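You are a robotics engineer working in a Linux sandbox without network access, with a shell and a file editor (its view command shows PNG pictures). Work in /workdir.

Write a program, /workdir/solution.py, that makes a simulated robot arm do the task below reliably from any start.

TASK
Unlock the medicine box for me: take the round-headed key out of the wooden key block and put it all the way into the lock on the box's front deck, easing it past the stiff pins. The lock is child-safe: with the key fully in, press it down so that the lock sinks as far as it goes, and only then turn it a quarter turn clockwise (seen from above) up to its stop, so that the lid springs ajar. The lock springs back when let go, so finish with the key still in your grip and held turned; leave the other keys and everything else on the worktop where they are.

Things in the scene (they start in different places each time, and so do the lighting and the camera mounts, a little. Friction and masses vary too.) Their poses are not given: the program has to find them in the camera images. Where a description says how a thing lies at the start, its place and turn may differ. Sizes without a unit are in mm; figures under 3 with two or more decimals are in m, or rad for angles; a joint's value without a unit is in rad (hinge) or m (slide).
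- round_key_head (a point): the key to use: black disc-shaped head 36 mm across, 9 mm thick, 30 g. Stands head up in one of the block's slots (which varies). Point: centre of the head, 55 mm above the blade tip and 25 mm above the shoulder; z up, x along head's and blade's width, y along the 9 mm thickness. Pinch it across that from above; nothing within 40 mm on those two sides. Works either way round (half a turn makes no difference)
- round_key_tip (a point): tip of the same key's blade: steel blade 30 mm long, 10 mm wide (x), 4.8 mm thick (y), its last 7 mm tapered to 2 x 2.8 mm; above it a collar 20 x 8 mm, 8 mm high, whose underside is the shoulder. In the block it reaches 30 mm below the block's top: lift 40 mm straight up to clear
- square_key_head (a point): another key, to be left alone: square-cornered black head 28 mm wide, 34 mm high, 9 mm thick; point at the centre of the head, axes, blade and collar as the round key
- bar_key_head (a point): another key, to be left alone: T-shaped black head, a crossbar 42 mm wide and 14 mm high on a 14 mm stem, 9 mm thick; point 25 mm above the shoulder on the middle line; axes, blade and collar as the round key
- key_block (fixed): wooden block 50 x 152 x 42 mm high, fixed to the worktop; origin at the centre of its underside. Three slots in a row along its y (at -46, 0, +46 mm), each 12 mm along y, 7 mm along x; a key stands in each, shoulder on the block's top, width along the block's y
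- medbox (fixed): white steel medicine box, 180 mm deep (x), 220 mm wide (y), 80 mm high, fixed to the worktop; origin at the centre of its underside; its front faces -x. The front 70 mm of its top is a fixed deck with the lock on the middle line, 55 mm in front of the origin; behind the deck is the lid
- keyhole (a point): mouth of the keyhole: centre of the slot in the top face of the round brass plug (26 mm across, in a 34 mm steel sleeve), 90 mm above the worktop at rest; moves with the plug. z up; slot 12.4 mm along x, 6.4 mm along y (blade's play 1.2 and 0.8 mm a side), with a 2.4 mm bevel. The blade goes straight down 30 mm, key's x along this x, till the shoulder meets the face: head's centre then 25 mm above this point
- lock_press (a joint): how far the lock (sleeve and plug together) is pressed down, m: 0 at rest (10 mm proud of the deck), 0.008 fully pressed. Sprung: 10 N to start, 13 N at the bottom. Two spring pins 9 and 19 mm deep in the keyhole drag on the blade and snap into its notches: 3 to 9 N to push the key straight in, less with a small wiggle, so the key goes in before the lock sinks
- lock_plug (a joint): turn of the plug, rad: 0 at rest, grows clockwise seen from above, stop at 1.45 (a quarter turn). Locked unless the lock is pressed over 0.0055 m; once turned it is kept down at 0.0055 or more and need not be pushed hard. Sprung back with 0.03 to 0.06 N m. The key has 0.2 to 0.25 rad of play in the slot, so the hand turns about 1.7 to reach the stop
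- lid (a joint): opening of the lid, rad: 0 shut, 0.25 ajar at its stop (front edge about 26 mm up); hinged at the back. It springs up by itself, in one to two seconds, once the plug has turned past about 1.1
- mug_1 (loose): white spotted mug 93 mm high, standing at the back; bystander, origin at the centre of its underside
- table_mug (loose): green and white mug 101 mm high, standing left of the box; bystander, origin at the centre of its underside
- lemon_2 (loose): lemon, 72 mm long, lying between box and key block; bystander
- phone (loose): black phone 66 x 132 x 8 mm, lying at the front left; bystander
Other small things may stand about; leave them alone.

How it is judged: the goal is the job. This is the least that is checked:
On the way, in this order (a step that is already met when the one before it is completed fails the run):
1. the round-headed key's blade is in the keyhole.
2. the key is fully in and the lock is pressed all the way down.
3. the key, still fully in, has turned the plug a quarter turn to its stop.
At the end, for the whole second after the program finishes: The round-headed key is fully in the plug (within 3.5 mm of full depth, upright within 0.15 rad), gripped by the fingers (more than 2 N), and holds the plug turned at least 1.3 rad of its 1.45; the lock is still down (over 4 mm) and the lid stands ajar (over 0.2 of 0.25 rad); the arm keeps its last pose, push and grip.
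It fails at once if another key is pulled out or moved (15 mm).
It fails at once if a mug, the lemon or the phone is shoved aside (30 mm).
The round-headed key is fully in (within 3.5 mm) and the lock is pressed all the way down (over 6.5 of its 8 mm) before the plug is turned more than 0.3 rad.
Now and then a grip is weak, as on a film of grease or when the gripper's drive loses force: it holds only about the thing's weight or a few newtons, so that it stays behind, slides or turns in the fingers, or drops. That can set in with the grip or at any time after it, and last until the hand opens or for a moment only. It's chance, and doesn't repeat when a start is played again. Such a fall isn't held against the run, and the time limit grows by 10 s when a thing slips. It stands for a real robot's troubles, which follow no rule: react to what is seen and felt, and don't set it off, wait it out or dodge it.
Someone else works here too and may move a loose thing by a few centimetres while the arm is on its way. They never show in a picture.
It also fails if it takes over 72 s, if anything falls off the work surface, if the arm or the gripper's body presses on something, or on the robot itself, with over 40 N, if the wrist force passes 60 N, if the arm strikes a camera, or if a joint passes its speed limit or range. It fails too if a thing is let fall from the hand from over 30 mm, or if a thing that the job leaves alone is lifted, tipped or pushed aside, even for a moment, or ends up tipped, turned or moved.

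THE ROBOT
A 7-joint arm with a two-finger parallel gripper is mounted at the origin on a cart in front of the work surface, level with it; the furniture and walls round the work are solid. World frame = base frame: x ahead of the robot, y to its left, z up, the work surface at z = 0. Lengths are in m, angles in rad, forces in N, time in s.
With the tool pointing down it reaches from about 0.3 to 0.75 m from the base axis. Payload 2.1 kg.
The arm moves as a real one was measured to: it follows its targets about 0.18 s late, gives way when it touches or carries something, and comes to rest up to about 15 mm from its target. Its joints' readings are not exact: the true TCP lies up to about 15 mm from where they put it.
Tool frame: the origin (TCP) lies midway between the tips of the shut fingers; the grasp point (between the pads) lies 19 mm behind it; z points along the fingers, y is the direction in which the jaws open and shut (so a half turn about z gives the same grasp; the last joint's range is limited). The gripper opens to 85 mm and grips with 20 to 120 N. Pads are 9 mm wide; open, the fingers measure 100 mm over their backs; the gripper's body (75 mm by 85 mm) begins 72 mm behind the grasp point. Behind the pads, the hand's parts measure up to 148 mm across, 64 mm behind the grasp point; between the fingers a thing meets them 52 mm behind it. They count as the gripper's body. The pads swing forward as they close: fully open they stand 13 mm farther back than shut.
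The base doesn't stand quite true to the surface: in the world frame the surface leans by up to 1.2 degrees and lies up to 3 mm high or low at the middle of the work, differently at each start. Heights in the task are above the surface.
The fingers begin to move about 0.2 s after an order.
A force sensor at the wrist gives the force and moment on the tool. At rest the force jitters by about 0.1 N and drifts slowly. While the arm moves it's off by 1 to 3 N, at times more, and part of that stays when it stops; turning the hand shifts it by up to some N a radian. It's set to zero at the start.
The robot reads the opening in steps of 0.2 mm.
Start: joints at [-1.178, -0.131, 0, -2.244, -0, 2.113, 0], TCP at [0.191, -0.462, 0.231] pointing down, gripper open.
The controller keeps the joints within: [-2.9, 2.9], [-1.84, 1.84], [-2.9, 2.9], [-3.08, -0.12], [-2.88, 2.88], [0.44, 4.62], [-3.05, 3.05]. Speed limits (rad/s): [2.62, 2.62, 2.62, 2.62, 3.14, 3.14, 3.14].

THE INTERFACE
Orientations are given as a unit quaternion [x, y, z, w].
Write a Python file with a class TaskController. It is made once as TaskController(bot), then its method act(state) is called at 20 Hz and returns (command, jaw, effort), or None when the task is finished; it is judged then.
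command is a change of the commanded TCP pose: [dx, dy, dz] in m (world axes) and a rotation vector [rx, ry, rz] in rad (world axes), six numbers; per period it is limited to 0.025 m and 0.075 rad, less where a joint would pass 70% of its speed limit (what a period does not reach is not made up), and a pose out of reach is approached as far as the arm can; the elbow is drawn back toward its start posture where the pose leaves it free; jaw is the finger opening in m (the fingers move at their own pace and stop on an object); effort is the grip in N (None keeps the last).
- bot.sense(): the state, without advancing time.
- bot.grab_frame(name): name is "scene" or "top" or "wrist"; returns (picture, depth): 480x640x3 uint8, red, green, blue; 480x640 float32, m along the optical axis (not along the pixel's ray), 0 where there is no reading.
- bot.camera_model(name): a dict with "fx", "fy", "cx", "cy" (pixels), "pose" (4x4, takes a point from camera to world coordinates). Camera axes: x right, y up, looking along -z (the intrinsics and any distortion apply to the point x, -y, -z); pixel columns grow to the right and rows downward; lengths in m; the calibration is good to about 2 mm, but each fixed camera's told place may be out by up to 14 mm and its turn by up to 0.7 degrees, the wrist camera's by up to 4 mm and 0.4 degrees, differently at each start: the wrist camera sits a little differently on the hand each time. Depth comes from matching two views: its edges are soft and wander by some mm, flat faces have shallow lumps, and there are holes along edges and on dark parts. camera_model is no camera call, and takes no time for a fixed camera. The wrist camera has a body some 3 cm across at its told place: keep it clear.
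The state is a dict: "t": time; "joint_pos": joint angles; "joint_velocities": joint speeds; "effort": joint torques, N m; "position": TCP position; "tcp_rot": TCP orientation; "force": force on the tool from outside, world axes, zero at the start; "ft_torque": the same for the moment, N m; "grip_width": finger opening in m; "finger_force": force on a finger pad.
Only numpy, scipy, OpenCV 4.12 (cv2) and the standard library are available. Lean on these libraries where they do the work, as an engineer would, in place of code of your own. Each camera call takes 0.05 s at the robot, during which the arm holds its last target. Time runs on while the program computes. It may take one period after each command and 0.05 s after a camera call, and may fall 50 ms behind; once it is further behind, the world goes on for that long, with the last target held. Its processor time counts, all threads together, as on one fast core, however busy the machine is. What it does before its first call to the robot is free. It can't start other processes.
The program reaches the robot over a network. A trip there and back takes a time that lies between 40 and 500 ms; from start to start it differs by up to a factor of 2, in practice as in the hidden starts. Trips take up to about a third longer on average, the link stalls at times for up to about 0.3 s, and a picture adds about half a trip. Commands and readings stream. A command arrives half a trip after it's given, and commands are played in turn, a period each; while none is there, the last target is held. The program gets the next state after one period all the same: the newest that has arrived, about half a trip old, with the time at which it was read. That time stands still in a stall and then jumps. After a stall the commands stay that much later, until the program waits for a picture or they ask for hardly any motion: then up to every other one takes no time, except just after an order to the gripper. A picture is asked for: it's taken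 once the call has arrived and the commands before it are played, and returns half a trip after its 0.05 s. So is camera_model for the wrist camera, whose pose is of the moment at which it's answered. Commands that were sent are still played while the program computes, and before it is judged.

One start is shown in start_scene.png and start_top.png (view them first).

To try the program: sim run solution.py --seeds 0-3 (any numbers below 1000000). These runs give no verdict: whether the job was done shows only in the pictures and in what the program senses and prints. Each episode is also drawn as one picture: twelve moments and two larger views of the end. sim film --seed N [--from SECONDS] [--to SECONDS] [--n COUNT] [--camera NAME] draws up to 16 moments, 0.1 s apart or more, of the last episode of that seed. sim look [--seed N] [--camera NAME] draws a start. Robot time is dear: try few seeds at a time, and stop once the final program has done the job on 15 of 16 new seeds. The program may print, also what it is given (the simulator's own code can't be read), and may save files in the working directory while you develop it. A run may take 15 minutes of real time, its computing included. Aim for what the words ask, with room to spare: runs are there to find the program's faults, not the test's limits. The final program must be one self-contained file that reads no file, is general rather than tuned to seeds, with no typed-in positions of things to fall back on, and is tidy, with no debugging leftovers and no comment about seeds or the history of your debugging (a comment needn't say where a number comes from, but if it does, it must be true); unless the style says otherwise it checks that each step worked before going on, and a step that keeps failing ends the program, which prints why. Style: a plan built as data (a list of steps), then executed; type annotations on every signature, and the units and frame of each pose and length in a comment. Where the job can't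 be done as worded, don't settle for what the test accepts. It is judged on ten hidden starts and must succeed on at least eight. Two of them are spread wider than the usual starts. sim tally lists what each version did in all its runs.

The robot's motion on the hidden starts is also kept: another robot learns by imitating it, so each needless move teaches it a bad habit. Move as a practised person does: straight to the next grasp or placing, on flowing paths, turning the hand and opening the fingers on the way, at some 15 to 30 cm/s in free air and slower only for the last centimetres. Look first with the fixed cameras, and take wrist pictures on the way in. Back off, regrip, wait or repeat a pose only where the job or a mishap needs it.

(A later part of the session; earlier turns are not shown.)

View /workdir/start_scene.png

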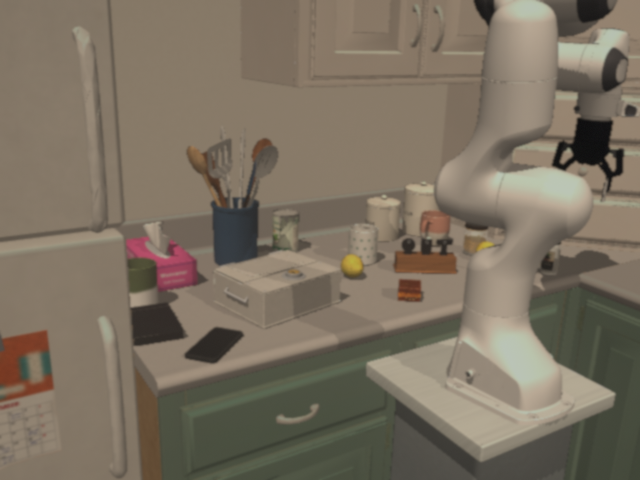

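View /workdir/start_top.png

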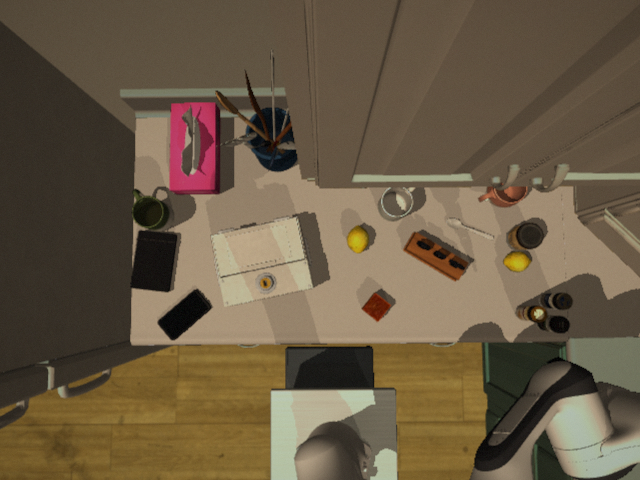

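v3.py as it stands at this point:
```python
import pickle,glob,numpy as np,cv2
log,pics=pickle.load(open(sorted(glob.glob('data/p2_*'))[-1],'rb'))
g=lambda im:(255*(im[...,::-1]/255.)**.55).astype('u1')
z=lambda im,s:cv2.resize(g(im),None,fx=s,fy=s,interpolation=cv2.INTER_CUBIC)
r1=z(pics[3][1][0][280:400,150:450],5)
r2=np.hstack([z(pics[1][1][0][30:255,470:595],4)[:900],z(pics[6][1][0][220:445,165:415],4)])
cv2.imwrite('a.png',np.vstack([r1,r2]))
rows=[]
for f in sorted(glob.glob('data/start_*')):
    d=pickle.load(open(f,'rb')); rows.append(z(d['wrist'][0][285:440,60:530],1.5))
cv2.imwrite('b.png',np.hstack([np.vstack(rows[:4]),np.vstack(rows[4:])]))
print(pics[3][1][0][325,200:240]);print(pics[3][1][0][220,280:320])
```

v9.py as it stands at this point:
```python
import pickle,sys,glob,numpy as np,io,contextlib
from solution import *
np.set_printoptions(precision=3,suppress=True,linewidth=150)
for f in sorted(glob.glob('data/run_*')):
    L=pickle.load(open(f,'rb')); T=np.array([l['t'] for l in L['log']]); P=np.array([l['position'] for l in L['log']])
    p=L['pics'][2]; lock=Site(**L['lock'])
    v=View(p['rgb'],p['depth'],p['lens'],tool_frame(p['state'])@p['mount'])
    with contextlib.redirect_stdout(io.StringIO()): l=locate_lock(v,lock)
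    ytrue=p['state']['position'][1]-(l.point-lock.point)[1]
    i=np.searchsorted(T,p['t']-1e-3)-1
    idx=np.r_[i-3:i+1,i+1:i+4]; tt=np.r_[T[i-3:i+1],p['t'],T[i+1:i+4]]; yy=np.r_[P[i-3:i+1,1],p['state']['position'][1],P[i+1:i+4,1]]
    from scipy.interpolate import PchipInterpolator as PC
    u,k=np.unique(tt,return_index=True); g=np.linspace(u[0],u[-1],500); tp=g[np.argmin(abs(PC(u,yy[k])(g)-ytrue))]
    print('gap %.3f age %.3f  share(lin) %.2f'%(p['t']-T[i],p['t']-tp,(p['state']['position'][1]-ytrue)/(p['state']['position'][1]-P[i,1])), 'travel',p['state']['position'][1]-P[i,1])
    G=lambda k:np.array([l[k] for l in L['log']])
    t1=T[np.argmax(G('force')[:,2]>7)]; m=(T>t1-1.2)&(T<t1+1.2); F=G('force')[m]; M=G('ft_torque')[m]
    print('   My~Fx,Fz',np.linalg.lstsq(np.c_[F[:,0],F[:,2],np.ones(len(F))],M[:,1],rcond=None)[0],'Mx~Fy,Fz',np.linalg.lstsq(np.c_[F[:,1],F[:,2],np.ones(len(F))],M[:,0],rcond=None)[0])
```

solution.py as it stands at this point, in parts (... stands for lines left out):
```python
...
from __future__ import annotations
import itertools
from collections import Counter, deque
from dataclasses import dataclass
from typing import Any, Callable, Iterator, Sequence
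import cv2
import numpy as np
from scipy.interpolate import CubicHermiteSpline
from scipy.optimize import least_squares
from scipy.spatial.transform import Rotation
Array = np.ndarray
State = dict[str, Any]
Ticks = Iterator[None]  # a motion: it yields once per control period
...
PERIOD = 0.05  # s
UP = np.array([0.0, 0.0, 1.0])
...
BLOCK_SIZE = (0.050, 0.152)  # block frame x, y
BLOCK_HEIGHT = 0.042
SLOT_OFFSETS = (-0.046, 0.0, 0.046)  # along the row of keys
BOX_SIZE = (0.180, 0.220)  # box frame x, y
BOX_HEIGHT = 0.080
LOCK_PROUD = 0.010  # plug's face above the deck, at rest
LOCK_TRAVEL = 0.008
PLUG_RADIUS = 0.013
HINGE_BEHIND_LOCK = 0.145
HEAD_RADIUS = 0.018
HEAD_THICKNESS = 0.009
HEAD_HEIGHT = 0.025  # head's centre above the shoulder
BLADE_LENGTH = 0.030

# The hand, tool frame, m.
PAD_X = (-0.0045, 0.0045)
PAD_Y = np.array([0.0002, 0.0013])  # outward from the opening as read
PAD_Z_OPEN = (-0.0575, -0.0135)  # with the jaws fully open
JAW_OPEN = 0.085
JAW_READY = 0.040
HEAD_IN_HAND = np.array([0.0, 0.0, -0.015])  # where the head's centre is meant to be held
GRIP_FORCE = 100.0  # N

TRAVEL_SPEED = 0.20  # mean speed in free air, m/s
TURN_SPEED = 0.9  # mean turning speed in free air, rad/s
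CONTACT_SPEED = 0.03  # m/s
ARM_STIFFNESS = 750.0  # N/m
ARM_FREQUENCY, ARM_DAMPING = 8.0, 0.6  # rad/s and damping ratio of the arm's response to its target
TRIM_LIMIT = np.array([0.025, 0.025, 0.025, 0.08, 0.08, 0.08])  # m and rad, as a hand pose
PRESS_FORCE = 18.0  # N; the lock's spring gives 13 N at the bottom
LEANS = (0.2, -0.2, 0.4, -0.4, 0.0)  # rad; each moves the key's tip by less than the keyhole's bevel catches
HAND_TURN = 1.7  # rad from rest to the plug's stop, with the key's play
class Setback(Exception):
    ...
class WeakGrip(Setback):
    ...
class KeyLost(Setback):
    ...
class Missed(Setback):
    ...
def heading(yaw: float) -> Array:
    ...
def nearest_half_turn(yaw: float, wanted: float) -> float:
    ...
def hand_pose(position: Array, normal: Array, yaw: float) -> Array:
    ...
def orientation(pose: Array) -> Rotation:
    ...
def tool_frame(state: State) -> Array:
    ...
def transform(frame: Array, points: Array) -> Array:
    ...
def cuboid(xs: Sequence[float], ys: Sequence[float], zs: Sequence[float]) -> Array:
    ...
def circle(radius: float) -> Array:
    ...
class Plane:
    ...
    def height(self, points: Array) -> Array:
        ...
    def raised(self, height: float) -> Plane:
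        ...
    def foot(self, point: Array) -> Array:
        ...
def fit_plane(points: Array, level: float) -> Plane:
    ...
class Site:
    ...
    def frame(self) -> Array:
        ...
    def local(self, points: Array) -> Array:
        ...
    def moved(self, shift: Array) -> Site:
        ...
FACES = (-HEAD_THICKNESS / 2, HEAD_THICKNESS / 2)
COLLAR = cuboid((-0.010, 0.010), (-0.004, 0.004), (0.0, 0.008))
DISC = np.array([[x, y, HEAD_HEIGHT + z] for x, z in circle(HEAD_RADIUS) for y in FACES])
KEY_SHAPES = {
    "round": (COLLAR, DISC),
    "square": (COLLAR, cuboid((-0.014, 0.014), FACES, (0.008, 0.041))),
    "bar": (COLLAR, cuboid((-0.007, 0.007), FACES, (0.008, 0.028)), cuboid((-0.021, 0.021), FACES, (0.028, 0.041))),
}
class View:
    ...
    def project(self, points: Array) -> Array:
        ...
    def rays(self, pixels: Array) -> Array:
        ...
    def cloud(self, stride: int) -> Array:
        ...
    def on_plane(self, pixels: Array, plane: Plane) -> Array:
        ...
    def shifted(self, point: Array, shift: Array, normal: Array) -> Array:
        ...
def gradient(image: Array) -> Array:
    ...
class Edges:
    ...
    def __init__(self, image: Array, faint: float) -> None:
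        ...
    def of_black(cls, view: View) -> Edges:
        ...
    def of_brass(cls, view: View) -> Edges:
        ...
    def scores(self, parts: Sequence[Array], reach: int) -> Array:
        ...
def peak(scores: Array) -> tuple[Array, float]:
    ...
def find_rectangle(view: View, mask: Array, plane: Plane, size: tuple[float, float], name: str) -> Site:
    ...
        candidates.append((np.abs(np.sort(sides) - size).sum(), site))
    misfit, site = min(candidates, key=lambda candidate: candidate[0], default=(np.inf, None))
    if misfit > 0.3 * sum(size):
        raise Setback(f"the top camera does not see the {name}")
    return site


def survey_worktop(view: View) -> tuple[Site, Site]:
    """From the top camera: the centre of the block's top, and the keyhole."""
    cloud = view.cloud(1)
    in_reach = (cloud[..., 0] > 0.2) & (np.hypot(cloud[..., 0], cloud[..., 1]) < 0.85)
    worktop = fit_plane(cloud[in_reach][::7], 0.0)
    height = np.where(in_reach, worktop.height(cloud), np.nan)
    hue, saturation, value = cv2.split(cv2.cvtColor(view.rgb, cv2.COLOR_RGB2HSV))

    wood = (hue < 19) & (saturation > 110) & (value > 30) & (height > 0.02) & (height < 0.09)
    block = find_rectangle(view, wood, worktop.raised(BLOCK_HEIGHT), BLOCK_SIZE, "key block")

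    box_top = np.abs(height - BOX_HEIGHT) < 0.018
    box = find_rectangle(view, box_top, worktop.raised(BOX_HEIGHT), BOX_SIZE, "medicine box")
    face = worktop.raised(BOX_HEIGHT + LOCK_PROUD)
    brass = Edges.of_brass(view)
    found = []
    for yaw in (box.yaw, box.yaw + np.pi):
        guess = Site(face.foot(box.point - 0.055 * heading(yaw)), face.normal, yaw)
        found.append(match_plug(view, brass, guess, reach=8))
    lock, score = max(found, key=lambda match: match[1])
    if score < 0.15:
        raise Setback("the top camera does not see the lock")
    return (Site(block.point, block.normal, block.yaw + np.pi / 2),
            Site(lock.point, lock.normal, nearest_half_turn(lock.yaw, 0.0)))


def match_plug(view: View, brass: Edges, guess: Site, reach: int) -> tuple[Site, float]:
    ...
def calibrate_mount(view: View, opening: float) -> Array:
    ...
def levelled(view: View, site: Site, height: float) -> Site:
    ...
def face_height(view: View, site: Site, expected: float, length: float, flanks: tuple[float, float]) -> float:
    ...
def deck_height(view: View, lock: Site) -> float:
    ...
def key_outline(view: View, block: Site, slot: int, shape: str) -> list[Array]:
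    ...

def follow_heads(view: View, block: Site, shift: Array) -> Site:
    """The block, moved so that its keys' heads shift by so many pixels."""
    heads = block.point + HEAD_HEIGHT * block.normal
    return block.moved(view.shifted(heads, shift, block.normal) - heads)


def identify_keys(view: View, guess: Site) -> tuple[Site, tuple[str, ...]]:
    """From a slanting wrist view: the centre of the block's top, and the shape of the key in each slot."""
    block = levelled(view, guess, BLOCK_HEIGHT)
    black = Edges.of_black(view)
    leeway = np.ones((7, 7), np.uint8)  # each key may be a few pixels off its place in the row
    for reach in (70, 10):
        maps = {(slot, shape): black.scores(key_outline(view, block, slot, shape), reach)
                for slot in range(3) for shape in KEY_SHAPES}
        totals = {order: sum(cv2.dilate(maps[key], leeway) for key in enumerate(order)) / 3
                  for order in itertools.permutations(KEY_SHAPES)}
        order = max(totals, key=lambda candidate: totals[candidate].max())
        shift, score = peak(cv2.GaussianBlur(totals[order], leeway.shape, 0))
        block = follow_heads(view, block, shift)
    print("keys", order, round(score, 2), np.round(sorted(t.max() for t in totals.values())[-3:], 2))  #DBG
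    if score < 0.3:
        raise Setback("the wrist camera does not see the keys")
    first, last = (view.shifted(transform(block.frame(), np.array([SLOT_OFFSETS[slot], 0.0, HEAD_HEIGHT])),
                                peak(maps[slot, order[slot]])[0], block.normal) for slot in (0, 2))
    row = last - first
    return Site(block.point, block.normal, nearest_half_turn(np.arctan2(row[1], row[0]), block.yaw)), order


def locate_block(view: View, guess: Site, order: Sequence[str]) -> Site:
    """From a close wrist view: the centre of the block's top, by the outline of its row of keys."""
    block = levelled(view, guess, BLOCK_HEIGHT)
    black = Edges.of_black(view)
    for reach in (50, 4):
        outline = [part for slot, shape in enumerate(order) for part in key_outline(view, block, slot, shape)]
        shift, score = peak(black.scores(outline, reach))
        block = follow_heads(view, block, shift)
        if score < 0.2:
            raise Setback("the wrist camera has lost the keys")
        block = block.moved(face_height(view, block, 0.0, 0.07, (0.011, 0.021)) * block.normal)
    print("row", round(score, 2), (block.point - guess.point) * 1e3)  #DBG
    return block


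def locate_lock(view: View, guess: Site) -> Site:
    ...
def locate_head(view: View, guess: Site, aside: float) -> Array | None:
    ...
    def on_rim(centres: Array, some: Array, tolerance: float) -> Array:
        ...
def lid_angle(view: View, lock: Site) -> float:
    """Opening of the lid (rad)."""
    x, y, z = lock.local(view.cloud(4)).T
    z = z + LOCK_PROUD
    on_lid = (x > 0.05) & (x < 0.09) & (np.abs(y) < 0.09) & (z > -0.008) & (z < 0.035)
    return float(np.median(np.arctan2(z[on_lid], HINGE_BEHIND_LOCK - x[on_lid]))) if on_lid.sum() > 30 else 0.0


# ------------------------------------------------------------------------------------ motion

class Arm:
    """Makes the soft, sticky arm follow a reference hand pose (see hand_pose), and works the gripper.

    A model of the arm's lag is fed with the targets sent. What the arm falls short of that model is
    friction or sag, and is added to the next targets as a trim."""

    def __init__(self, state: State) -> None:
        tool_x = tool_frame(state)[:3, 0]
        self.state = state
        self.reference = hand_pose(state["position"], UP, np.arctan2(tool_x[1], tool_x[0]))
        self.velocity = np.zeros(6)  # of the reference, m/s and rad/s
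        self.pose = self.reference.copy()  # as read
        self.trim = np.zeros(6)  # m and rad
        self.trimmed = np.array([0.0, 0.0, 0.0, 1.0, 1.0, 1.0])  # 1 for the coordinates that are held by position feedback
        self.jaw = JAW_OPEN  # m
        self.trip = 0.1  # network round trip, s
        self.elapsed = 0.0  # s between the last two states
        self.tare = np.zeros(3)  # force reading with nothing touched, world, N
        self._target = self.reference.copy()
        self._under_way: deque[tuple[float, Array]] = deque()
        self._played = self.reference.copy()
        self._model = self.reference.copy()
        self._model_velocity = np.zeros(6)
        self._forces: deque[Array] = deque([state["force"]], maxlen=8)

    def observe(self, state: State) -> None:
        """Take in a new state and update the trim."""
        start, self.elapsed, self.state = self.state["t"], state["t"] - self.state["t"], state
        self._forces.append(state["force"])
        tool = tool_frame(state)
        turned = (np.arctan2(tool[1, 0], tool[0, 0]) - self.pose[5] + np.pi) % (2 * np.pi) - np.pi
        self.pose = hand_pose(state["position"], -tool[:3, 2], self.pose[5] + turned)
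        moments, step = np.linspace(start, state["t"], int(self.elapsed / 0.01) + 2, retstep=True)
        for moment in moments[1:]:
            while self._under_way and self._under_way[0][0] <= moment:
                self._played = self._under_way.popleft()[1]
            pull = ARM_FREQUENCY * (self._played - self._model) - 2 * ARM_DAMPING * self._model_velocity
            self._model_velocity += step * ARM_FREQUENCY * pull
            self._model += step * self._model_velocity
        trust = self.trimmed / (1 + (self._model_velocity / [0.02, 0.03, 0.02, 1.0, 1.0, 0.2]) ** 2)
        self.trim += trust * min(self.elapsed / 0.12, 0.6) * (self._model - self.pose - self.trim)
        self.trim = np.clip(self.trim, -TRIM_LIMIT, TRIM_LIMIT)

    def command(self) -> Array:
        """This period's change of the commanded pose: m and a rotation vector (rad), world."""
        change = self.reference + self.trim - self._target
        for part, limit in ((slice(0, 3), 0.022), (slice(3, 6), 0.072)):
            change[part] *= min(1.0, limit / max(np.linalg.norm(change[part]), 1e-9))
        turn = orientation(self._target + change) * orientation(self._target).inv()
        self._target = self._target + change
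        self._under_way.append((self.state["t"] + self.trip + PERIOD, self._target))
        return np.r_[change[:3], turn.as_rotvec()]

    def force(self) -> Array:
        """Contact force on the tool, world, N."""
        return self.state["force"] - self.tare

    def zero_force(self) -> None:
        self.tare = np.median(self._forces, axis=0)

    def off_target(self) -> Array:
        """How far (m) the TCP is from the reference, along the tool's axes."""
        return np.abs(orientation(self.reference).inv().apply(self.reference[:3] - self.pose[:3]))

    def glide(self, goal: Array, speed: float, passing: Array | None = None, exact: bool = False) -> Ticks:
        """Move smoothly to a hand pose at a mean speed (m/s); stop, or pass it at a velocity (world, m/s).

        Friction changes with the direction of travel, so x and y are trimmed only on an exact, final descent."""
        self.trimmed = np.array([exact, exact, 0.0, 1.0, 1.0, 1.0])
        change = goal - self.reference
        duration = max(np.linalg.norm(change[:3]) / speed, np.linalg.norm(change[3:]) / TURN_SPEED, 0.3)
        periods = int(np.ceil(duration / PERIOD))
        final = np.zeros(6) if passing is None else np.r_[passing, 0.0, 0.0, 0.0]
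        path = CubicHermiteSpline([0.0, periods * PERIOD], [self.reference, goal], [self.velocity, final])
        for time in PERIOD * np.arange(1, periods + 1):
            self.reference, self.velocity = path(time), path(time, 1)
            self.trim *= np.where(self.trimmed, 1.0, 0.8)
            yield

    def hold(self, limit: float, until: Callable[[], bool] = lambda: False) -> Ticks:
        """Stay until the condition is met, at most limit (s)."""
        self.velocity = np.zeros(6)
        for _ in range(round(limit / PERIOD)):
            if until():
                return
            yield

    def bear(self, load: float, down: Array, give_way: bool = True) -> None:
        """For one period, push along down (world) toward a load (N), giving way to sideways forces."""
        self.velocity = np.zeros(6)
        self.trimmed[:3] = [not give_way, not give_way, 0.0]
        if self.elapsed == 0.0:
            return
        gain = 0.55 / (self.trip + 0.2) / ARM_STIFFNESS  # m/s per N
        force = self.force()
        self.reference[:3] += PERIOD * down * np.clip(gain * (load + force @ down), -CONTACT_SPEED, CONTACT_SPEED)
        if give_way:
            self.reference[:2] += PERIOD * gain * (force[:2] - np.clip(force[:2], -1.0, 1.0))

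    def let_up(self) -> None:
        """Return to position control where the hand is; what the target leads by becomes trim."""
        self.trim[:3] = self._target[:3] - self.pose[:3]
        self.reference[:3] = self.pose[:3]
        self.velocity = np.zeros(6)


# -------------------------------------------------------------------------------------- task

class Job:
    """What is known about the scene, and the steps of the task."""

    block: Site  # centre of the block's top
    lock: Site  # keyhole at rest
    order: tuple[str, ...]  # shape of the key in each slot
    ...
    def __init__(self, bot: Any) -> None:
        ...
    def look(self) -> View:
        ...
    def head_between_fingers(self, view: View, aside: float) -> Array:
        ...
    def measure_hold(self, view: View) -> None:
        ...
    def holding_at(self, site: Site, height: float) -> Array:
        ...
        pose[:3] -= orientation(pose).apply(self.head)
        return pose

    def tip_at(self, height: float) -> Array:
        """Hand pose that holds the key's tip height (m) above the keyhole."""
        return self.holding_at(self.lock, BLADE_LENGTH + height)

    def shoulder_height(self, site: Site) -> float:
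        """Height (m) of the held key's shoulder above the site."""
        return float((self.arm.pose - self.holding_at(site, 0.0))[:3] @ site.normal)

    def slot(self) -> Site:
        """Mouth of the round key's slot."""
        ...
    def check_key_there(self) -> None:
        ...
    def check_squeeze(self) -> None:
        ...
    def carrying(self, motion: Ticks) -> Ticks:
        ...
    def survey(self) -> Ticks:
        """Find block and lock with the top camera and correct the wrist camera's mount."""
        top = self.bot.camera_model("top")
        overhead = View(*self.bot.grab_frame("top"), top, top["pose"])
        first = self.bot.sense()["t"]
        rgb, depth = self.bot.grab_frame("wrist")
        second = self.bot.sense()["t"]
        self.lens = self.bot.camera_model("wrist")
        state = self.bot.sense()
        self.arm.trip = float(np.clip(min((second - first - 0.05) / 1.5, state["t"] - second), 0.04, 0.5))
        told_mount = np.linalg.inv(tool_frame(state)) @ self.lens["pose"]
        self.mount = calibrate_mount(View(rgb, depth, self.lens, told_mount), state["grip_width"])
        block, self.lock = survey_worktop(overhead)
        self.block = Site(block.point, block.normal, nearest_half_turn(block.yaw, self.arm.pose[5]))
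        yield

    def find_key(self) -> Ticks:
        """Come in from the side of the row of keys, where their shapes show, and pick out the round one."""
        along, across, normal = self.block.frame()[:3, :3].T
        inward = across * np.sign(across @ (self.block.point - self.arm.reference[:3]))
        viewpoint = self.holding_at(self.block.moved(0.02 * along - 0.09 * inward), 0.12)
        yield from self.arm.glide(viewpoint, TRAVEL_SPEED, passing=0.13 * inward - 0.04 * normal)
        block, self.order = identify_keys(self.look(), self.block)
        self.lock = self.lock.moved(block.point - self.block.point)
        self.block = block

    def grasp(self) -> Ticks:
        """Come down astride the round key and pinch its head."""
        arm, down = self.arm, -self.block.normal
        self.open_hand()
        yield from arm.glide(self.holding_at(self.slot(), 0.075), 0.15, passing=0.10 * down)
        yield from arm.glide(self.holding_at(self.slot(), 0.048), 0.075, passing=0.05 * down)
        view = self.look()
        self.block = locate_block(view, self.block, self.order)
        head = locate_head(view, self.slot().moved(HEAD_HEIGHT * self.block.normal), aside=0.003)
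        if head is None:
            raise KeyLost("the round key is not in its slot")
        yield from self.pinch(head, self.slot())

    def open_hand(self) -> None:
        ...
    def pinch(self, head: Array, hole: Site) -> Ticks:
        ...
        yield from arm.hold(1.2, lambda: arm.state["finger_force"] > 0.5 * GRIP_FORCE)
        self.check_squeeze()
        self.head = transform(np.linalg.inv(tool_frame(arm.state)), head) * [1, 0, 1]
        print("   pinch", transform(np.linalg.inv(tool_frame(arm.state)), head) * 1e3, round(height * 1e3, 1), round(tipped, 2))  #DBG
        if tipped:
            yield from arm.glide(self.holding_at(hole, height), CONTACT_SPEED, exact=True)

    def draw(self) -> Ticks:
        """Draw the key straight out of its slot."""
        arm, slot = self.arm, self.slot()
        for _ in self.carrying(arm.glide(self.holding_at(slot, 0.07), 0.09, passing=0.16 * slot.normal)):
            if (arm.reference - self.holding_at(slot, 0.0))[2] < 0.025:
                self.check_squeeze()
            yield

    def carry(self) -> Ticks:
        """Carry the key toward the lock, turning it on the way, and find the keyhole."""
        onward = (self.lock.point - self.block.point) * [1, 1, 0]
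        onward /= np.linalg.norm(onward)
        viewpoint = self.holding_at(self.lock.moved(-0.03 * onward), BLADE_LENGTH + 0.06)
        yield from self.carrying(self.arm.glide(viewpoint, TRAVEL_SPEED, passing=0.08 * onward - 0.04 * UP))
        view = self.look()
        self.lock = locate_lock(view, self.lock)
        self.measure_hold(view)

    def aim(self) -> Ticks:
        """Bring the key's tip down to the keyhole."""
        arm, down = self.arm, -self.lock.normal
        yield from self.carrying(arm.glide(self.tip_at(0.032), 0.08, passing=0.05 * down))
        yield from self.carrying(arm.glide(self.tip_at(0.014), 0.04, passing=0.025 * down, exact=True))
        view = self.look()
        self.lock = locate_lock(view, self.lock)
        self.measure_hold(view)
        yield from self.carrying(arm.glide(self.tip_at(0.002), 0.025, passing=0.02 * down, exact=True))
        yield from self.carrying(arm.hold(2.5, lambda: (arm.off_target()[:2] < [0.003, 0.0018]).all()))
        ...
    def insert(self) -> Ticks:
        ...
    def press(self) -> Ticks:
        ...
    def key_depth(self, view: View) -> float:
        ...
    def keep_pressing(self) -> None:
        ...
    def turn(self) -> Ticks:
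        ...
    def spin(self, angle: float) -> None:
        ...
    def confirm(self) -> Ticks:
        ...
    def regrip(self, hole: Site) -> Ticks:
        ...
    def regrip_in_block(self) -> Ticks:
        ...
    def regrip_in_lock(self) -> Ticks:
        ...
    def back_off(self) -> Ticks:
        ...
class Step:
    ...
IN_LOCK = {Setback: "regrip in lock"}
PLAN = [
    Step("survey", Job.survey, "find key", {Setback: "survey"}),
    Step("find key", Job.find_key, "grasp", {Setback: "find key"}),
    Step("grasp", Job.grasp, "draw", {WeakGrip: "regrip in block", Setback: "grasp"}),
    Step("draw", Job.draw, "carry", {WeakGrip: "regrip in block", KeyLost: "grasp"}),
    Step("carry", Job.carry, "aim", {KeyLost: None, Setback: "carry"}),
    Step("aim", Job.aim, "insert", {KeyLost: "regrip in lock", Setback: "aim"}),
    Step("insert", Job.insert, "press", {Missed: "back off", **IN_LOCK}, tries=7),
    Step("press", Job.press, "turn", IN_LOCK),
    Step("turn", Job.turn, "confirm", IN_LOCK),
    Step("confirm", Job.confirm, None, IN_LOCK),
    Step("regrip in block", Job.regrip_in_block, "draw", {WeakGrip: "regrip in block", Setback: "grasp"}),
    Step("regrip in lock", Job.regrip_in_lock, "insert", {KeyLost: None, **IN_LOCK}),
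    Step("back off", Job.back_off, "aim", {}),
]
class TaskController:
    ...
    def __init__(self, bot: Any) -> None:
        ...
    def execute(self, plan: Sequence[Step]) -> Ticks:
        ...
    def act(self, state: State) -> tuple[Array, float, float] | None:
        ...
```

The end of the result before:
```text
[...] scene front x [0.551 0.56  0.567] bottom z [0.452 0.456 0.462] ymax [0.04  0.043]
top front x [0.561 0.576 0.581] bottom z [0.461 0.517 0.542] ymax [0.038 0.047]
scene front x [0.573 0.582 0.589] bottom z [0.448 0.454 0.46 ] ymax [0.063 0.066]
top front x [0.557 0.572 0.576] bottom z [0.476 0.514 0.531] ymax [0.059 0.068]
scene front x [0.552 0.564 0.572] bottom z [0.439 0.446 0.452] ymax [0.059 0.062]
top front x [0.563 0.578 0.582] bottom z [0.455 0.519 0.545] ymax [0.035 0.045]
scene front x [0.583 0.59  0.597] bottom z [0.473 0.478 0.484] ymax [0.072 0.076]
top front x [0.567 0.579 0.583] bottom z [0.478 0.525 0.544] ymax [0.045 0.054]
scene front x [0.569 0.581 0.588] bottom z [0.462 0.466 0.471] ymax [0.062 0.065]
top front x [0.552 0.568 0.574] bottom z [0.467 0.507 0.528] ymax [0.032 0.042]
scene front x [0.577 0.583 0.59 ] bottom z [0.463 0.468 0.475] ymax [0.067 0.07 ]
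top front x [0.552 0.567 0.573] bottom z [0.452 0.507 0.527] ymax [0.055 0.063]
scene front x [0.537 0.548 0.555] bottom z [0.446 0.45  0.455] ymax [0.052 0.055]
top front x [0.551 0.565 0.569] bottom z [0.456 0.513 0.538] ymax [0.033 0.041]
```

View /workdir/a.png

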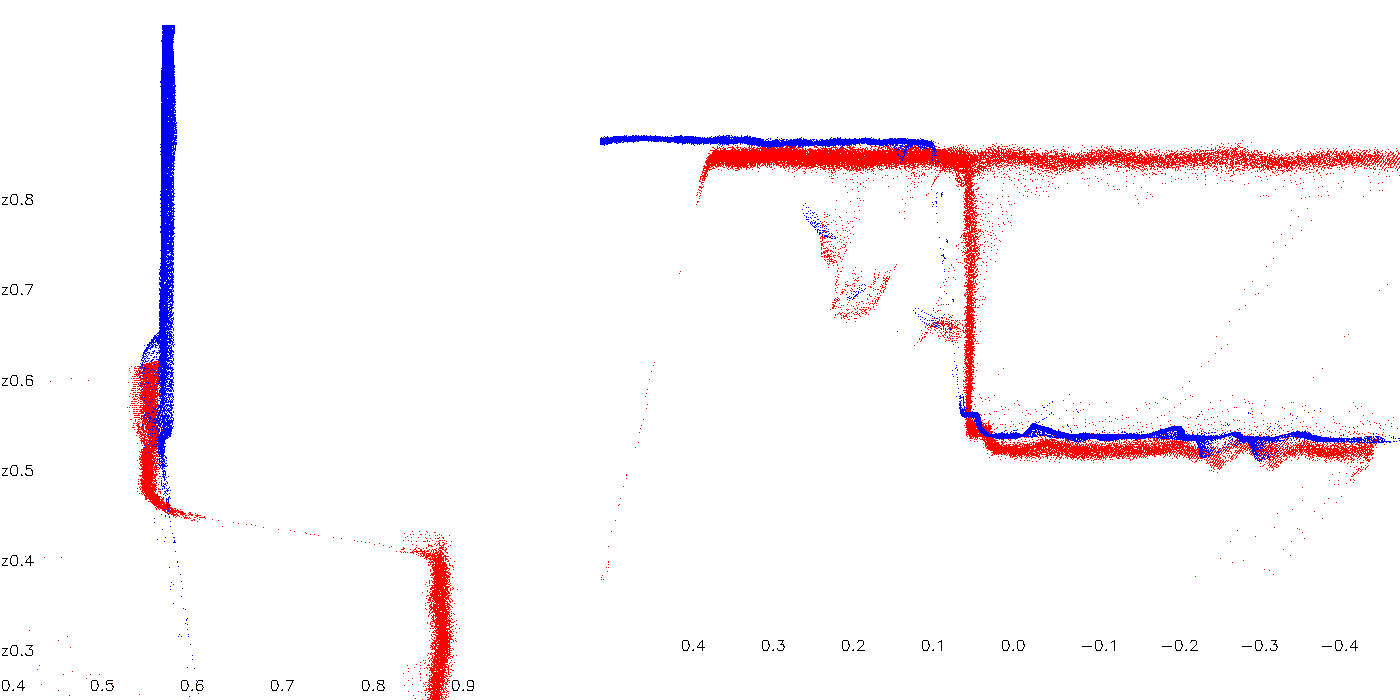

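```bash
cd /workdir; python3 - <<'E'
exec(open('ed.py').read())
rep("HEAD_IN_HAND = np.array([0.0, 0.0, -0.015])","HEAD_IN_HAND = np.array([0.0, 0.0, -0.017])")
rep("GRIP_FORCE = 100.0  # N\n","GRIP_FORCE = 100.0  # N\nWRIST_LENGTH = 0.34  # from the TCP back to the top of the arm's wrist\nWRIST_ROOM = 0.065  # the wrist's radius and a margin\n")
rep('''def survey_worktop(view: View) -> tuple[Site, Site]:
    """From the top camera: the centre of the block's top, and the keyhole."""''','''def survey_worktop(view: View) -> tuple[Site, Site, float]:
    """From the top camera: the centre of the block's top, the keyhole, and the world x (m) from which on
    something overhangs the block at the height of the arm's wrist."""''')
rep('''    return (Site(block.point, block.normal, block.yaw + np.pi / 2),
            Site(lock.point, lock.normal, nearest_half_turn(lock.yaw, 0.0)))''','''
    x, y, _ = (cloud - block.point).transpose(2, 0, 1)
    overhead = cloud[(height > WRIST_LENGTH + 0.05) & (height < WRIST_LENGTH + 0.28) & (x > -0.06) & (np.abs(y) < 0.15)]
    overhang = np.percentile(overhead[:, 0], 10) if len(overhead) > 50 else np.inf
    return (Site(block.point, block.normal, block.yaw + np.pi / 2),
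            Site(lock.point, lock.normal, nearest_half_turn(lock.yaw, 0.0)), overhang)''')
rep("block, self.lock = survey_worktop(overhead)","block, self.lock, self.overhang = survey_worktop(overhead)")
rep("    order: tuple[str, ...]  #","    overhang: float  # world x (m) of the front of the wall cupboard\n    order: tuple[str, ...]  #")
rep('''    def shoulder_height''','''    def too_far_in(self, pose: Array) -> float:
        """By how much (m) the wrist of an upright hand at this pose would come too near the cupboard's front."""
        return max(pose[0] + WRIST_ROOM - self.overhang, 0.0)

    def ducked(self, pose: Array) -> Array:
        """The hand pose, leaned back toward the base if that is needed to keep the wrist off the cupboard."""
        return pose - [0.0, 0.0, 0.0, 0.0, self.too_far_in(pose) / WRIST_LENGTH, 0.0]

    def shoulder_height''')
rep("self.arm.glide(viewpoint, TRAVEL_SPEED, passing=0.13","self.arm.glide(self.ducked(viewpoint), TRAVEL_SPEED, passing=0.13")
rep("        self.block = block\n","        self.overhang += block.point[0] - self.block.point[0]\n        self.block = block\n        print('overhang', self.overhang, block.point)  #DBG\n")
between("        yield from arm.glide(self.holding_at(self.slot(), 0.075)","        view = self.look()",'''        above, close = (self.ducked(self.holding_at(self.slot(), height)) for height in (0.075, 0.048))
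        if np.linalg.norm((above - arm.reference)[:2]) > 0.02:
            yield from arm.glide(above, 0.15, passing=0.10 * down)
        yield from arm.glide(close, 0.075, passing=0.05 * down)
''')
between("    def draw(self)","    def carry(self)",'''    def draw(self) -> Ticks:
        """Draw the key straight out of its slot; under the cupboard, lean back before rising further."""
        arm, slot = self.arm, self.slot()
        if self.too_far_in(arm.reference) > 0.01:
            yield from self.rise(0.044, passing=0.0)
            self.measure_hold(self.look())
            if self.head[2] > HEAD_IN_HAND[2] + 0.008:
                raise WeakGrip("the key has slid in the fingers")
            leaning = self.ducked(self.holding_at(slot, 0.052))
            yield from self.carrying(arm.glide(leaning, 0.05, passing=0.06 * slot.normal))
            yield from self.carrying(arm.glide(self.ducked(self.holding_at(slot, 0.08)), 0.1, passing=0.12 * slot.normal))
        else:
            yield from self.rise(0.07, passing=0.16)

    def rise(self, height: float, passing: float) -> Ticks:
        """Lift the key height (m) straight up in its slot, ending at a speed (m/s), while the grip holds."""
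        arm, slot = self.arm, self.slot()
        for _ in self.carrying(arm.glide(self.holding_at(slot, height), 0.09, passing * slot.normal)):
            if (arm.reference - self.holding_at(slot, 0.0))[2] < 0.025:
                self.check_squeeze()
            yield

''')
rep("BLADE_LENGTH + 0.06)\n","BLADE_LENGTH + 0.06)\n        viewpoint[0] -= self.too_far_in(viewpoint)\n")
save()
E
cat > v12.py <<'E'
import pickle,sys,glob,numpy as np,io,contextlib
from solution import *
np.set_printoptions(precision=3,suppress=True,linewidth=150)
for f in sorted(glob.glob('data/start_*')):
    d=pickle.load(open(f,'rb')); print(round(survey_worktop(View(*d['top'],d['top_cam'],d['top_cam']['pose']))[2],3),end=' ')
print()
for f in sorted(glob.glob('data/run_*')):
    L=pickle.load(open(f,'rb')); b=Site(**L['block']); V=lambda p:View(p['rgb'],p['depth'],p['lens'],p['pose'])
    o=io.StringIO()
    with contextlib.redirect_stdout(o):
        _,order=identify_keys(V(L['pics'][0]),b); res=[]
        for i in range(3):
            o.truncate(0);o.seek(0)
            h=locate_head(V(L['pics'][1]),b.moved(SLOT_OFFSETS[i]*b.frame()[:3,0]+HEAD_HEIGHT*b.normal),.003); res.append((order[i],h is not None,o.getvalue().strip()[4:]))
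    print(res)
L=pickle.load(open('data/run_214842096542.pkl','rb'))
print([(round(l['t'],2),round(l['finger_force'],1),round(l['position'][2],3)) for l in L['log'] if 8<l['t']<9.7])
E
python3 v12.py | sed 's/np.float64//g'
```

```text
0.561 0.575 0.57 0.576 0.578 0.556 0.566 0.565 
[('square', True, '[1.289 1.213] 248 8 0.2'), ('bar', True, '[-8.12   0.905] 200 8 -0.1'), ('round', True, '[-0.189  0.769] 182 10 0.5')]
[('square', True, '[-2.605  1.578] 204 8 0.4'), ('bar', True, '[-6.973  1.295] 162 8 0.1'), ('round', True, '[-0.131  1.041] 213 10 -0.1')]
[('square', True, '[-0.109 -0.474] 185 8 0.1'), ('round', True, '[-0.461 -0.584] 235 10 0.2'), ('bar', True, '[-10.959  -0.567] 146 7 -0.4')]
[('square', True, '[-1.27  -0.264] 180 8 0.6'), ('round', True, '[-0.179 -0.322] 241 10 -0.1'), ('bar', True, '[-6.915 -0.154] 143 8 0.2')]
[('round', True, '[-0.789 -0.36 ] 172 10 -0.0'), ('square', True, '[ 1.91  -0.081] 124 8 -0.3'), ('bar', False, '')]
[('round', True, '[-1.259 -0.388] 220 10 -0.2'), ('bar', True, '[-9.916 -0.394] 144 7 0.0'), ('square', False, '')]
[('round', True, '[-1.196 -0.344] 211 10 0.1'), ('bar', True, '[-9.262 -0.346] 148 7 0.2'), ('square', False, '[-33.569  -1.318] 53 3 0.1')]
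[('square', True, '[ 1.455 -0.13 ] 220 8 0.2'), ('bar', True, '[-3.846  0.185] 182 7 -0.1'), ('round', True, '[ 0.042 -0.43 ] 201 9 0.3')]
[('bar', True, '[ 0.649 -0.123] 232 8 -0.0'), ('square', True, '[-0.102  0.093] 219 8 -0.0'), ('round', True, '[-0.237 -0.502] 218 10 0.0')]
[('bar', True, '[-7.373 -0.341] 196 9 -0.3'), ('round', True, '[-0.58 -0.36] 230 10 0.4'), ('square', True, '[-0.454 -0.399] 139 7 0.4')]
[('bar', True, '[-4.632 -0.2  ] 240 8 0.0'), ('square', True, '[-2.822 -0.04 ] 187 8 -0.1'), ('round', True, '[ 0.188 -0.229] 230 10 0.4')]
[('bar', True, '[-4.522 -0.113] 208 8 -0.1'), ('square', True, '[-1.274 -0.265] 152 7 0.4'), ('round', True, '[-0.202 -0.686] 188 10 0.1')]
[('round', True, '[-0.548 -0.333] 233 10 0.0'), ('square', False, '[-3.548 -0.106] 109 6 -0.3'), ('bar', False, '')]
[('square', True, '[-1.948 -0.17 ] 177 8 -0.1'), ('round', True, '[ 0.368 -0.401] 238 10 -0.0'), ('bar', True, '[-0.358 -0.206] 142 7 0.3')]
[('square', True, '[ 1.467 -0.287] 217 8 -0.0'), ('bar', True, '[ 7.107 -0.23 ] 165 8 -0.2'), ('round', True, '[ 0.133 -0.512] 198 10 0.0')]
[('square', True, '[-2.096  0.096] 245 9 0.0'), ('bar', True, '[-8.202 -0.196] 203 7 0.1'), ('round', True, '[-0.043 -0.262] 275 10 0.1')]
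[('round', True, '[ 0.233 -0.417] 228 10 -0.2'), ('square', True, '[-2.261 -0.048] 146 7 0.3'), ('bar', False, '')]
[('bar', True, '[-5.86  -0.297] 140 9 -0.8'), ('round', True, '[ 0.101 -0.374] 188 10 0.4'), ('square', False, '[-3.751 -0.424] 129 6 0.2')]
[('square', True, '[-1.705  0.268] 177 10 -0.4'), ('bar', True, '[ 5.703 -0.077] 169 7 0.3'), ('round', True, '[-0.274 -0.266] 185 10 0.2')]
[('square', True, '[-0.728  0.   ] 224 10 -0.4'), ('bar', True, '[-9.678 -0.367] 168 8 -0.3'), ('round', True, '[ 0.204 -0.253] 211 10 -0.1')]
[('square', True, '[-0.606 -0.18 ] 141 9 -0.1'), ('round', True, '[ 0.65  -0.185] 192 10 -0.2'), ('bar', True, '[-9.82  -0.175] 141 7 -1.0')]
[('square', True, '[ 0.697 -0.097] 226 9 0.5'), ('bar', True, '[-7.601 -0.029] 179 8 0.2'), ('round', True, '[ 0.15  -0.367] 199 10 -0.3')]
[(8.03, 0.0, (0.055)), (8.07, 0.0, (0.055)), (8.12, 0.0, (0.055)), (8.18, 0.0, (0.055)), (8.23, 51.6, (0.055)), (8.28, 98.6, (0.055)), (8.33, 98.7, (0.055)), (8.38, 98.7, (0.055)), (8.43, 98.7, (0.055)), (8.47, 98.7, (0.055)), (8.53, 98.7, (0.055)), (8.58, 98.7, (0.056)), (8.63, 98.7, (0.056)), (8.68, 98.7, (0.056)), (8.72, 98.7, (0.057)), (8.78, 98.8, (0.058)), (8.83, 98.9, (0.06)), (8.88, 98.8, (0.062)), (8.93, 98.8, (0.066)), (8.97, 98.8, (0.07)), (9.03, 98.8, (0.076)), (9.08, 98.9, (0.082)), (9.13, 98.9, (0.09)), (9.18, 99.6, (0.098)), (9.22, 99.7, (0.104)), (9.28, 25.4, (0.116)), (9.32, 4.6, (0.123)), (9.38, 1.9, (0.132)), (9.43, 1.7, (0.14)), (9.47, 103.8, (0.144)), (9.53, 102.6, (0.153)), (9.58, 102.7, (0.159)), (9.63, 102.8, (0.164)), (9.68, 102.8, (0.169))]
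```

```bash
cd /workdir; python3 - <<'E'
exec(open('ed.py').read())
between("def identify_keys","def locate_block",'''def identify_keys(view: View, guess: Site) -> tuple[Site, tuple[str, ...]]:
    """From a slanting wrist view: the centre of the block's top, and the shape of the key in each slot."""
    block = levelled(view, guess, BLOCK_HEIGHT)
    black = Edges.of_black(view)
    for reach, leeway in ((70, 7), (10, 7), (5, 3)):  # pixels: for the whole row, and for each key within it
        maps = {(slot, shape): black.scores(key_outline(view, block, slot, shape), reach)
                for slot in range(3) for shape in KEY_SHAPES}
        lenient = {key: cv2.dilate(scores, np.ones((leeway, leeway), np.uint8)) for key, scores in maps.items()}
        totals = {order: sum(lenient[key] for key in enumerate(order)) / 3
                  for order in itertools.permutations(KEY_SHAPES)}
        order = max(totals, key=lambda candidate: totals[candidate].max())
        shift, score = peak(cv2.GaussianBlur(totals[order], (leeway, leeway), 0))
        if reach == 10:
            first, last = (view.shifted(transform(block.frame(), np.array([SLOT_OFFSETS[slot], 0.0, HEAD_HEIGHT])),
                                        peak(maps[slot, order[slot]])[0], block.normal) for slot in (0, 2))
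            block = Site(block.point, block.normal, nearest_half_turn(np.arctan2(*(last - first)[1::-1]), block.yaw))
        block = follow_heads(view, block, shift)
        print("keys", order, round(score, 2), round(totals[order].max() - max(t.max() for o, t in totals.items() if o.index("round") != order.index("round")), 2), end=" ")  #DBG
    if score < 0.3:
        raise Setback("the wrist camera does not see the keys")
    return block, order


''')
save()
E
cat > v13.py <<'E'
import pickle,sys,glob,numpy as np,io,contextlib,time
from solution import *
np.set_printoptions(precision=2,suppress=True,linewidth=150)
ims=[]
for f in sorted(glob.glob('data/run_*')):
    L=pickle.load(open(f,'rb')); b=Site(**L['block']); V=lambda p:View(p['rgb'],p['depth'],p['lens'],p['pose'])
    t=time.time(); b1,order=identify_keys(V(L['pics'][0]),Site(b.point+[.015,-.015,.01],b.normal,b.yaw+.04)); t=time.time()-t; res=[]
    v=V(L['pics'][1])
    for i in range(3):
        x,y,z=b.moved(SLOT_OFFSETS[i]*b.frame()[:3,0]+HEAD_HEIGHT*b.normal).local(v.cloud(1)).T
        m=(abs(y)<.003)&(abs(x)>.009)&(abs(x)<.0135)&(z>0.004)&(z<.025)
        res.append((order[i][0],int(m.sum()),round(float(np.median(np.hypot(x,z)[m]))*1e3,1) if m.sum() else 0))
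    print(res,round(b1.yaw-b.yaw,3),round(t,3))
    v=V(L['pics'][0]); im=(255*(v.rgb[...,::-1]/255)**.7).astype('u1'); c=v.project(b1.point+[0,0,.02]).astype(int)
    cv2.circle(im,tuple(v.project(b1.point+[0,0,.02]+SLOT_OFFSETS[order.index('round')]*b1.frame()[:3,0]+.02*b1.frame()[:3,1]).astype(int)),4,(0,255,0),-1)
    ims.append(cv2.getRectSubPix(im,(130,300),tuple(c.astype(float))))
while len(ims)%11: ims.append(ims[0]*0)
cv2.imwrite('a.png',np.vstack([np.hstack(ims[i:i+11]) for i in range(0,len(ims),11)]))
E
python3 v13.py | sed "s/'square'/s/g;s/'round'/r/g;s/'bar'/b/g;s/keys//g"
```

View /workdir/a.png

```text
 (s, b, r) 0.46 0.1  (s, b, r) 0.51 0.14  (s, b, r) 0.52 0.13 [('s', 392, 21.1), ('b', 300, 21.1), ('r', 224, 18.3)] -0.003 0.08
 (s, b, r) 0.68 0.1  (s, b, r) 0.68 0.1  (s, b, r) 0.67 0.11 [('s', 330, 21.4), ('b', 320, 21.3), ('r', 251, 18.8)] -0.002 0.068
 (s, r, b) 0.58 0.05  (s, r, b) 0.56 0.08  (s, r, b) 0.59 0.09 [('s', 301, 19.9), ('r', 246, 17.7), ('b', 252, 19.9)] -0.008 0.068
 (s, r, b) 0.59 0.07  (s, r, b) 0.59 0.1  (s, r, b) 0.63 0.11 [('s', 301, 20.0), ('r', 173, 17.8), ('b', 248, 20.0)] -0.006 0.065
 (r, s, b) 0.58 0.11  (r, s, b) 0.6 0.11  (r, s, b) 0.61 0.11 [('r', 106, 17.8), ('s', 159, 20.1), ('b', 0, 0)] -0.007 0.069
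 (r, b, s) 0.58 0.04  (r, b, s) 0.52 0.05  (r, b, s) 0.53 0.06 [('r', 192, 18.4), ('b', 204, 20.2), ('s', 0, 0)] -0.002 0.061
 (r, b, s) 0.59 0.06  (r, b, s) 0.59 0.07  (r, b, s) 0.61 0.06 [('r', 194, 17.8), ('b', 259, 20.1), ('s', 0, 0)] -0.005 0.061
 (s, b, r) 0.65 0.09  (s, b, r) 0.67 0.09  (s, b, r) 0.68 0.09 [('s', 301, 20.0), ('b', 316, 20.4), ('r', 270, 17.5)] 0.003 0.07
 (b, s, r) 0.49 0.07  (b, s, r) 0.52 0.06  (b, s, r) 0.53 0.05 [('b', 422, 20.1), ('s', 319, 20.0), ('r', 239, 17.6)] 0.007 0.068
 (b, r, s) 0.65 0.05  (b, r, s) 0.65 0.05  (b, r, s) 0.65 0.04 [('b', 363, 19.9), ('r', 158, 18.2), ('s', 133, 19.9)] 0.0 0.069
 (b, s, r) 0.64 0.1  (b, s, r) 0.68 0.11  (b, s, r) 0.7 0.1 [('b', 391, 20.4), ('s', 332, 20.1), ('r', 174, 17.7)] -0.0 0.071
 (b, s, r) 0.63 0.09  (b, s, r) 0.6 0.09  (b, s, r) 0.6 0.08 [('b', 356, 20.0), ('s', 218, 19.8), ('r', 147, 17.6)] 0.008 0.069
 (r, s, b) 0.57 0.11  (r, s, b) 0.63 0.11  (r, s, b) 0.65 0.12 [('r', 205, 17.8), ('s', 167, 19.8), ('b', 0, 0)] -0.002 0.067
 (s, r, b) 0.54 0.07  (s, r, b) 0.62 0.1  (s, r, b) 0.63 0.1 [('s', 211, 19.9), ('r', 235, 17.4), ('b', 173, 20.1)] 0.003 0.062
 (s, b, r) 0.58 0.08  (s, b, r) 0.55 0.08  (s, b, r) 0.56 0.08 [('s', 317, 20.0), ('b', 308, 20.3), ('r', 172, 17.6)] 0.002 0.06
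 (s, b, r) 0.64 0.1  (s, b, r) 0.63 0.08  (s, b, r) 0.62 0.1 [('s', 371, 20.1), ('b', 357, 20.2), ('r', 265, 17.8)] 0.001 0.062
 (r, s, b) 0.52 0.09  (r, s, b) 0.58 0.1  (r, s, b) 0.59 0.1 [('r', 236, 17.5), ('s', 190, 19.9), ('b', 0, 0)] 0.006 0.068
 (b, r, s) 0.62 0.02  (b, r, s) 0.62 0.04  (b, r, s) 0.62 0.05 [('b', 288, 20.0), ('r', 186, 17.6), ('s', 237, 19.8)] -0.003 0.064
 (s, b, r) 0.63 0.09  (s, b, r) 0.62 0.09  (s, b, r) 0.62 0.1 [('s', 316, 20.2), ('b', 275, 20.5), ('r', 173, 17.7)] 0.001 0.058
 (s, b, r) 0.58 0.1  (s, b, r) 0.59 0.11  (s, b, r) 0.58 0.1 [('s', 326, 20.2), ('b', 264, 20.1), ('r', 224, 17.7)] 0.001 0.058
 (s, r, b) 0.48 0.08  (s, r, b) 0.48 0.1  (s, r, b) 0.5 0.08 [('s', 208, 19.7), ('r', 224, 17.9), ('b', 187, 20.1)] -0.007 0.06
 (s, b, r) 0.65 0.11  (s, b, r) 0.57 0.1  (s, b, r) 0.57 0.12 [('s', 294, 20.0), ('b', 287, 20.4), ('r', 248, 17.7)] 0.001 0.059
```

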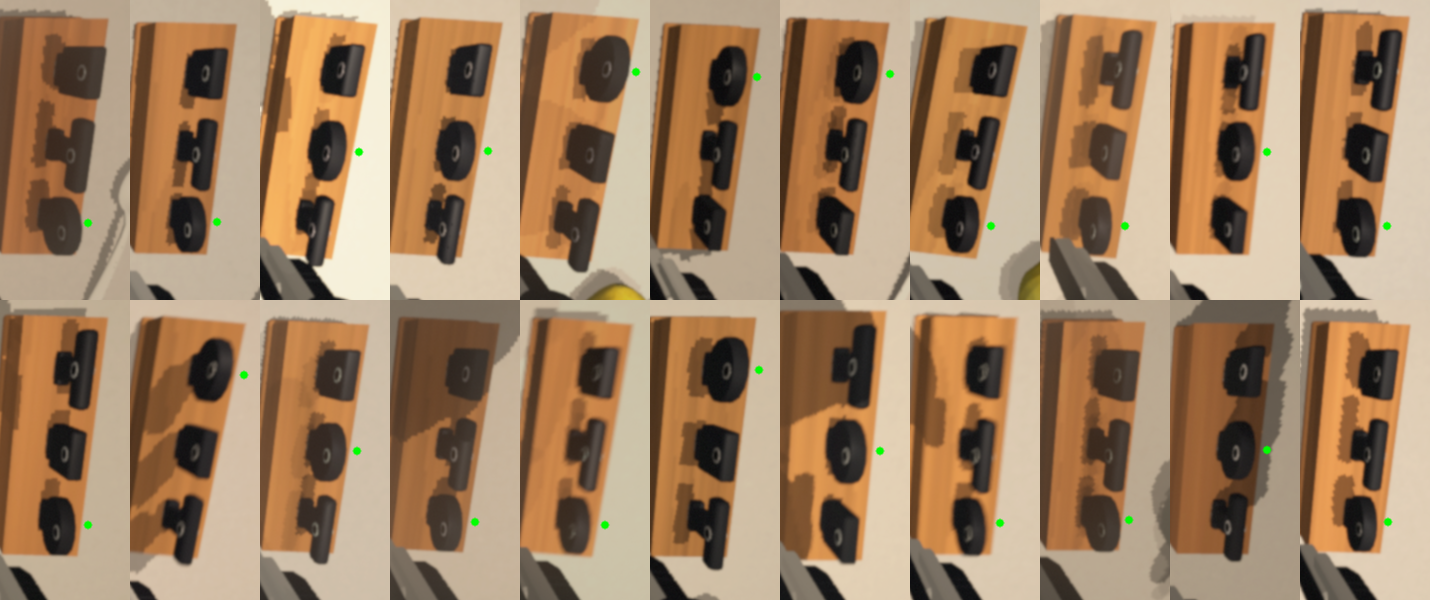

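```bash
cd /workdir; python3 - <<'E'
exec(open('ed.py').read())
between("def identify_keys","def locate_block",'''def identify_keys(view: View, guess: Site) -> tuple[Site, tuple[str, ...]]:
    """From a slanting wrist view: the centre of the block's top, and the shape of the key in each slot."""
    block = levelled(view, guess, BLOCK_HEIGHT)
    black = Edges.of_black(view)
    leeway = np.ones((7, 7), np.uint8)  # each key may be a few pixels off its place in the row
    for reach in (70, 10):
        maps = {(slot, shape): black.scores(key_outline(view, block, slot, shape), reach)
                for slot in range(3) for shape in KEY_SHAPES}
        lenient = {key: cv2.dilate(scores, leeway) for key, scores in maps.items()}
        totals = {order: sum(lenient[key] for key in enumerate(order)) / 3
                  for order in itertools.permutations(KEY_SHAPES)}
        order = max(totals, key=lambda candidate: totals[candidate].max())
        shift, score = peak(cv2.GaussianBlur(totals[order], leeway.shape, 0))
        block = follow_heads(view, block, shift)
    print("keys", order, round(score, 2), round(totals[order].max() - max(t.max() for o, t in totals.items() if o.index("round") != order.index("round")), 3))  #DBG
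    if score < 0.3:
        raise Setback("the wrist camera does not see the keys")
    first, last = (view.shifted(transform(block.frame(), np.array([SLOT_OFFSETS[slot], 0.0, HEAD_HEIGHT])),
                                peak(maps[slot, order[slot]])[0], block.normal) for slot in (0, 2))
    row = last - first
    return Site(block.point, block.normal, nearest_half_turn(np.arctan2(row[1], row[0]), block.yaw)), order


''')
save()
E
cat > v14.py <<'E'
import pickle,sys,glob,numpy as np,io,contextlib,time
import solution as S
from solution import *
np.set_printoptions(precision=3,suppress=True,linewidth=150)
D=[]
for f in sorted(glob.glob('data/run_*')):
    L=pickle.load(open(f,'rb')); p=L['pics'][0]; D.append((View(p['rgb'],p['depth'],p['lens'],p['pose']),Site(**L['block'])))
def rb(w,lo,hi,c,cl=0): return np.vstack([cuboid((-w,w),FACES,(lo+cl,hi-c)),cuboid((-w,w),(-.0045+c,.0045-c),(hi,)),cuboid((-w,w),(-.0045+cl,.0045-cl),(lo,))])
def ev(name,sq,bar,disc=DISC):
    S.KEY_SHAPES.update(square=(COLLAR,sq),bar=(COLLAR,*bar),round=(COLLAR,disc)); r=[]
    for v,b in D:
        o=io.StringIO()
        with contextlib.redirect_stdout(o): identify_keys(v,b)
        r.append([float(x) for x in o.getvalue().split()[-2:]])
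    r=np.array(r); print(name,r.mean(0),r.min(0))
st=cuboid((-.007,.007),FACES,(.008,.03))
ev('base',rb(.014,.008,.041,0),(st,rb(.021,.028,.041,0)))
for top in (.042,.043):
  for c in (.002,.003):
    for cl in (0,.0025):
      ev((top,c,cl),rb(.014,.008,top,c),(st,rb(.021,top-.014,top,c,cl)))
d2=np.array([[x*k,y,HEAD_HEIGHT+z*k] for x,z in circle(.018) for y,k in ((-.0045,.93),(.0045,.93),(-.003,1),(.003,1))])
ev('d2',rb(.014,.008,.042,.0025),(st,rb(.021,.028,.042,.0025,.0025)),d2)
E
python3 v14.py
```

```text
base [0.607 0.086] [0.51  0.045]
(0.042, 0.002, 0) [0.612 0.089] [0.51 0.04]
(0.042, 0.002, 0.0025) [0.617 0.09 ] [0.5  0.04]
(0.042, 0.003, 0) [0.622 0.092] [0.52  0.043]
(0.042, 0.003, 0.0025) [0.633 0.094] [0.53  0.043]
(0.043, 0.002, 0) [0.605 0.086] [0.5   0.039]
(0.043, 0.002, 0.0025) [0.606 0.087] [0.49 0.04]
(0.043, 0.003, 0) [0.613 0.089] [0.5   0.039]
(0.043, 0.003, 0.0025) [0.619 0.092] [0.51  0.041]
d2 [0.658 0.121] [0.55  0.066]
```

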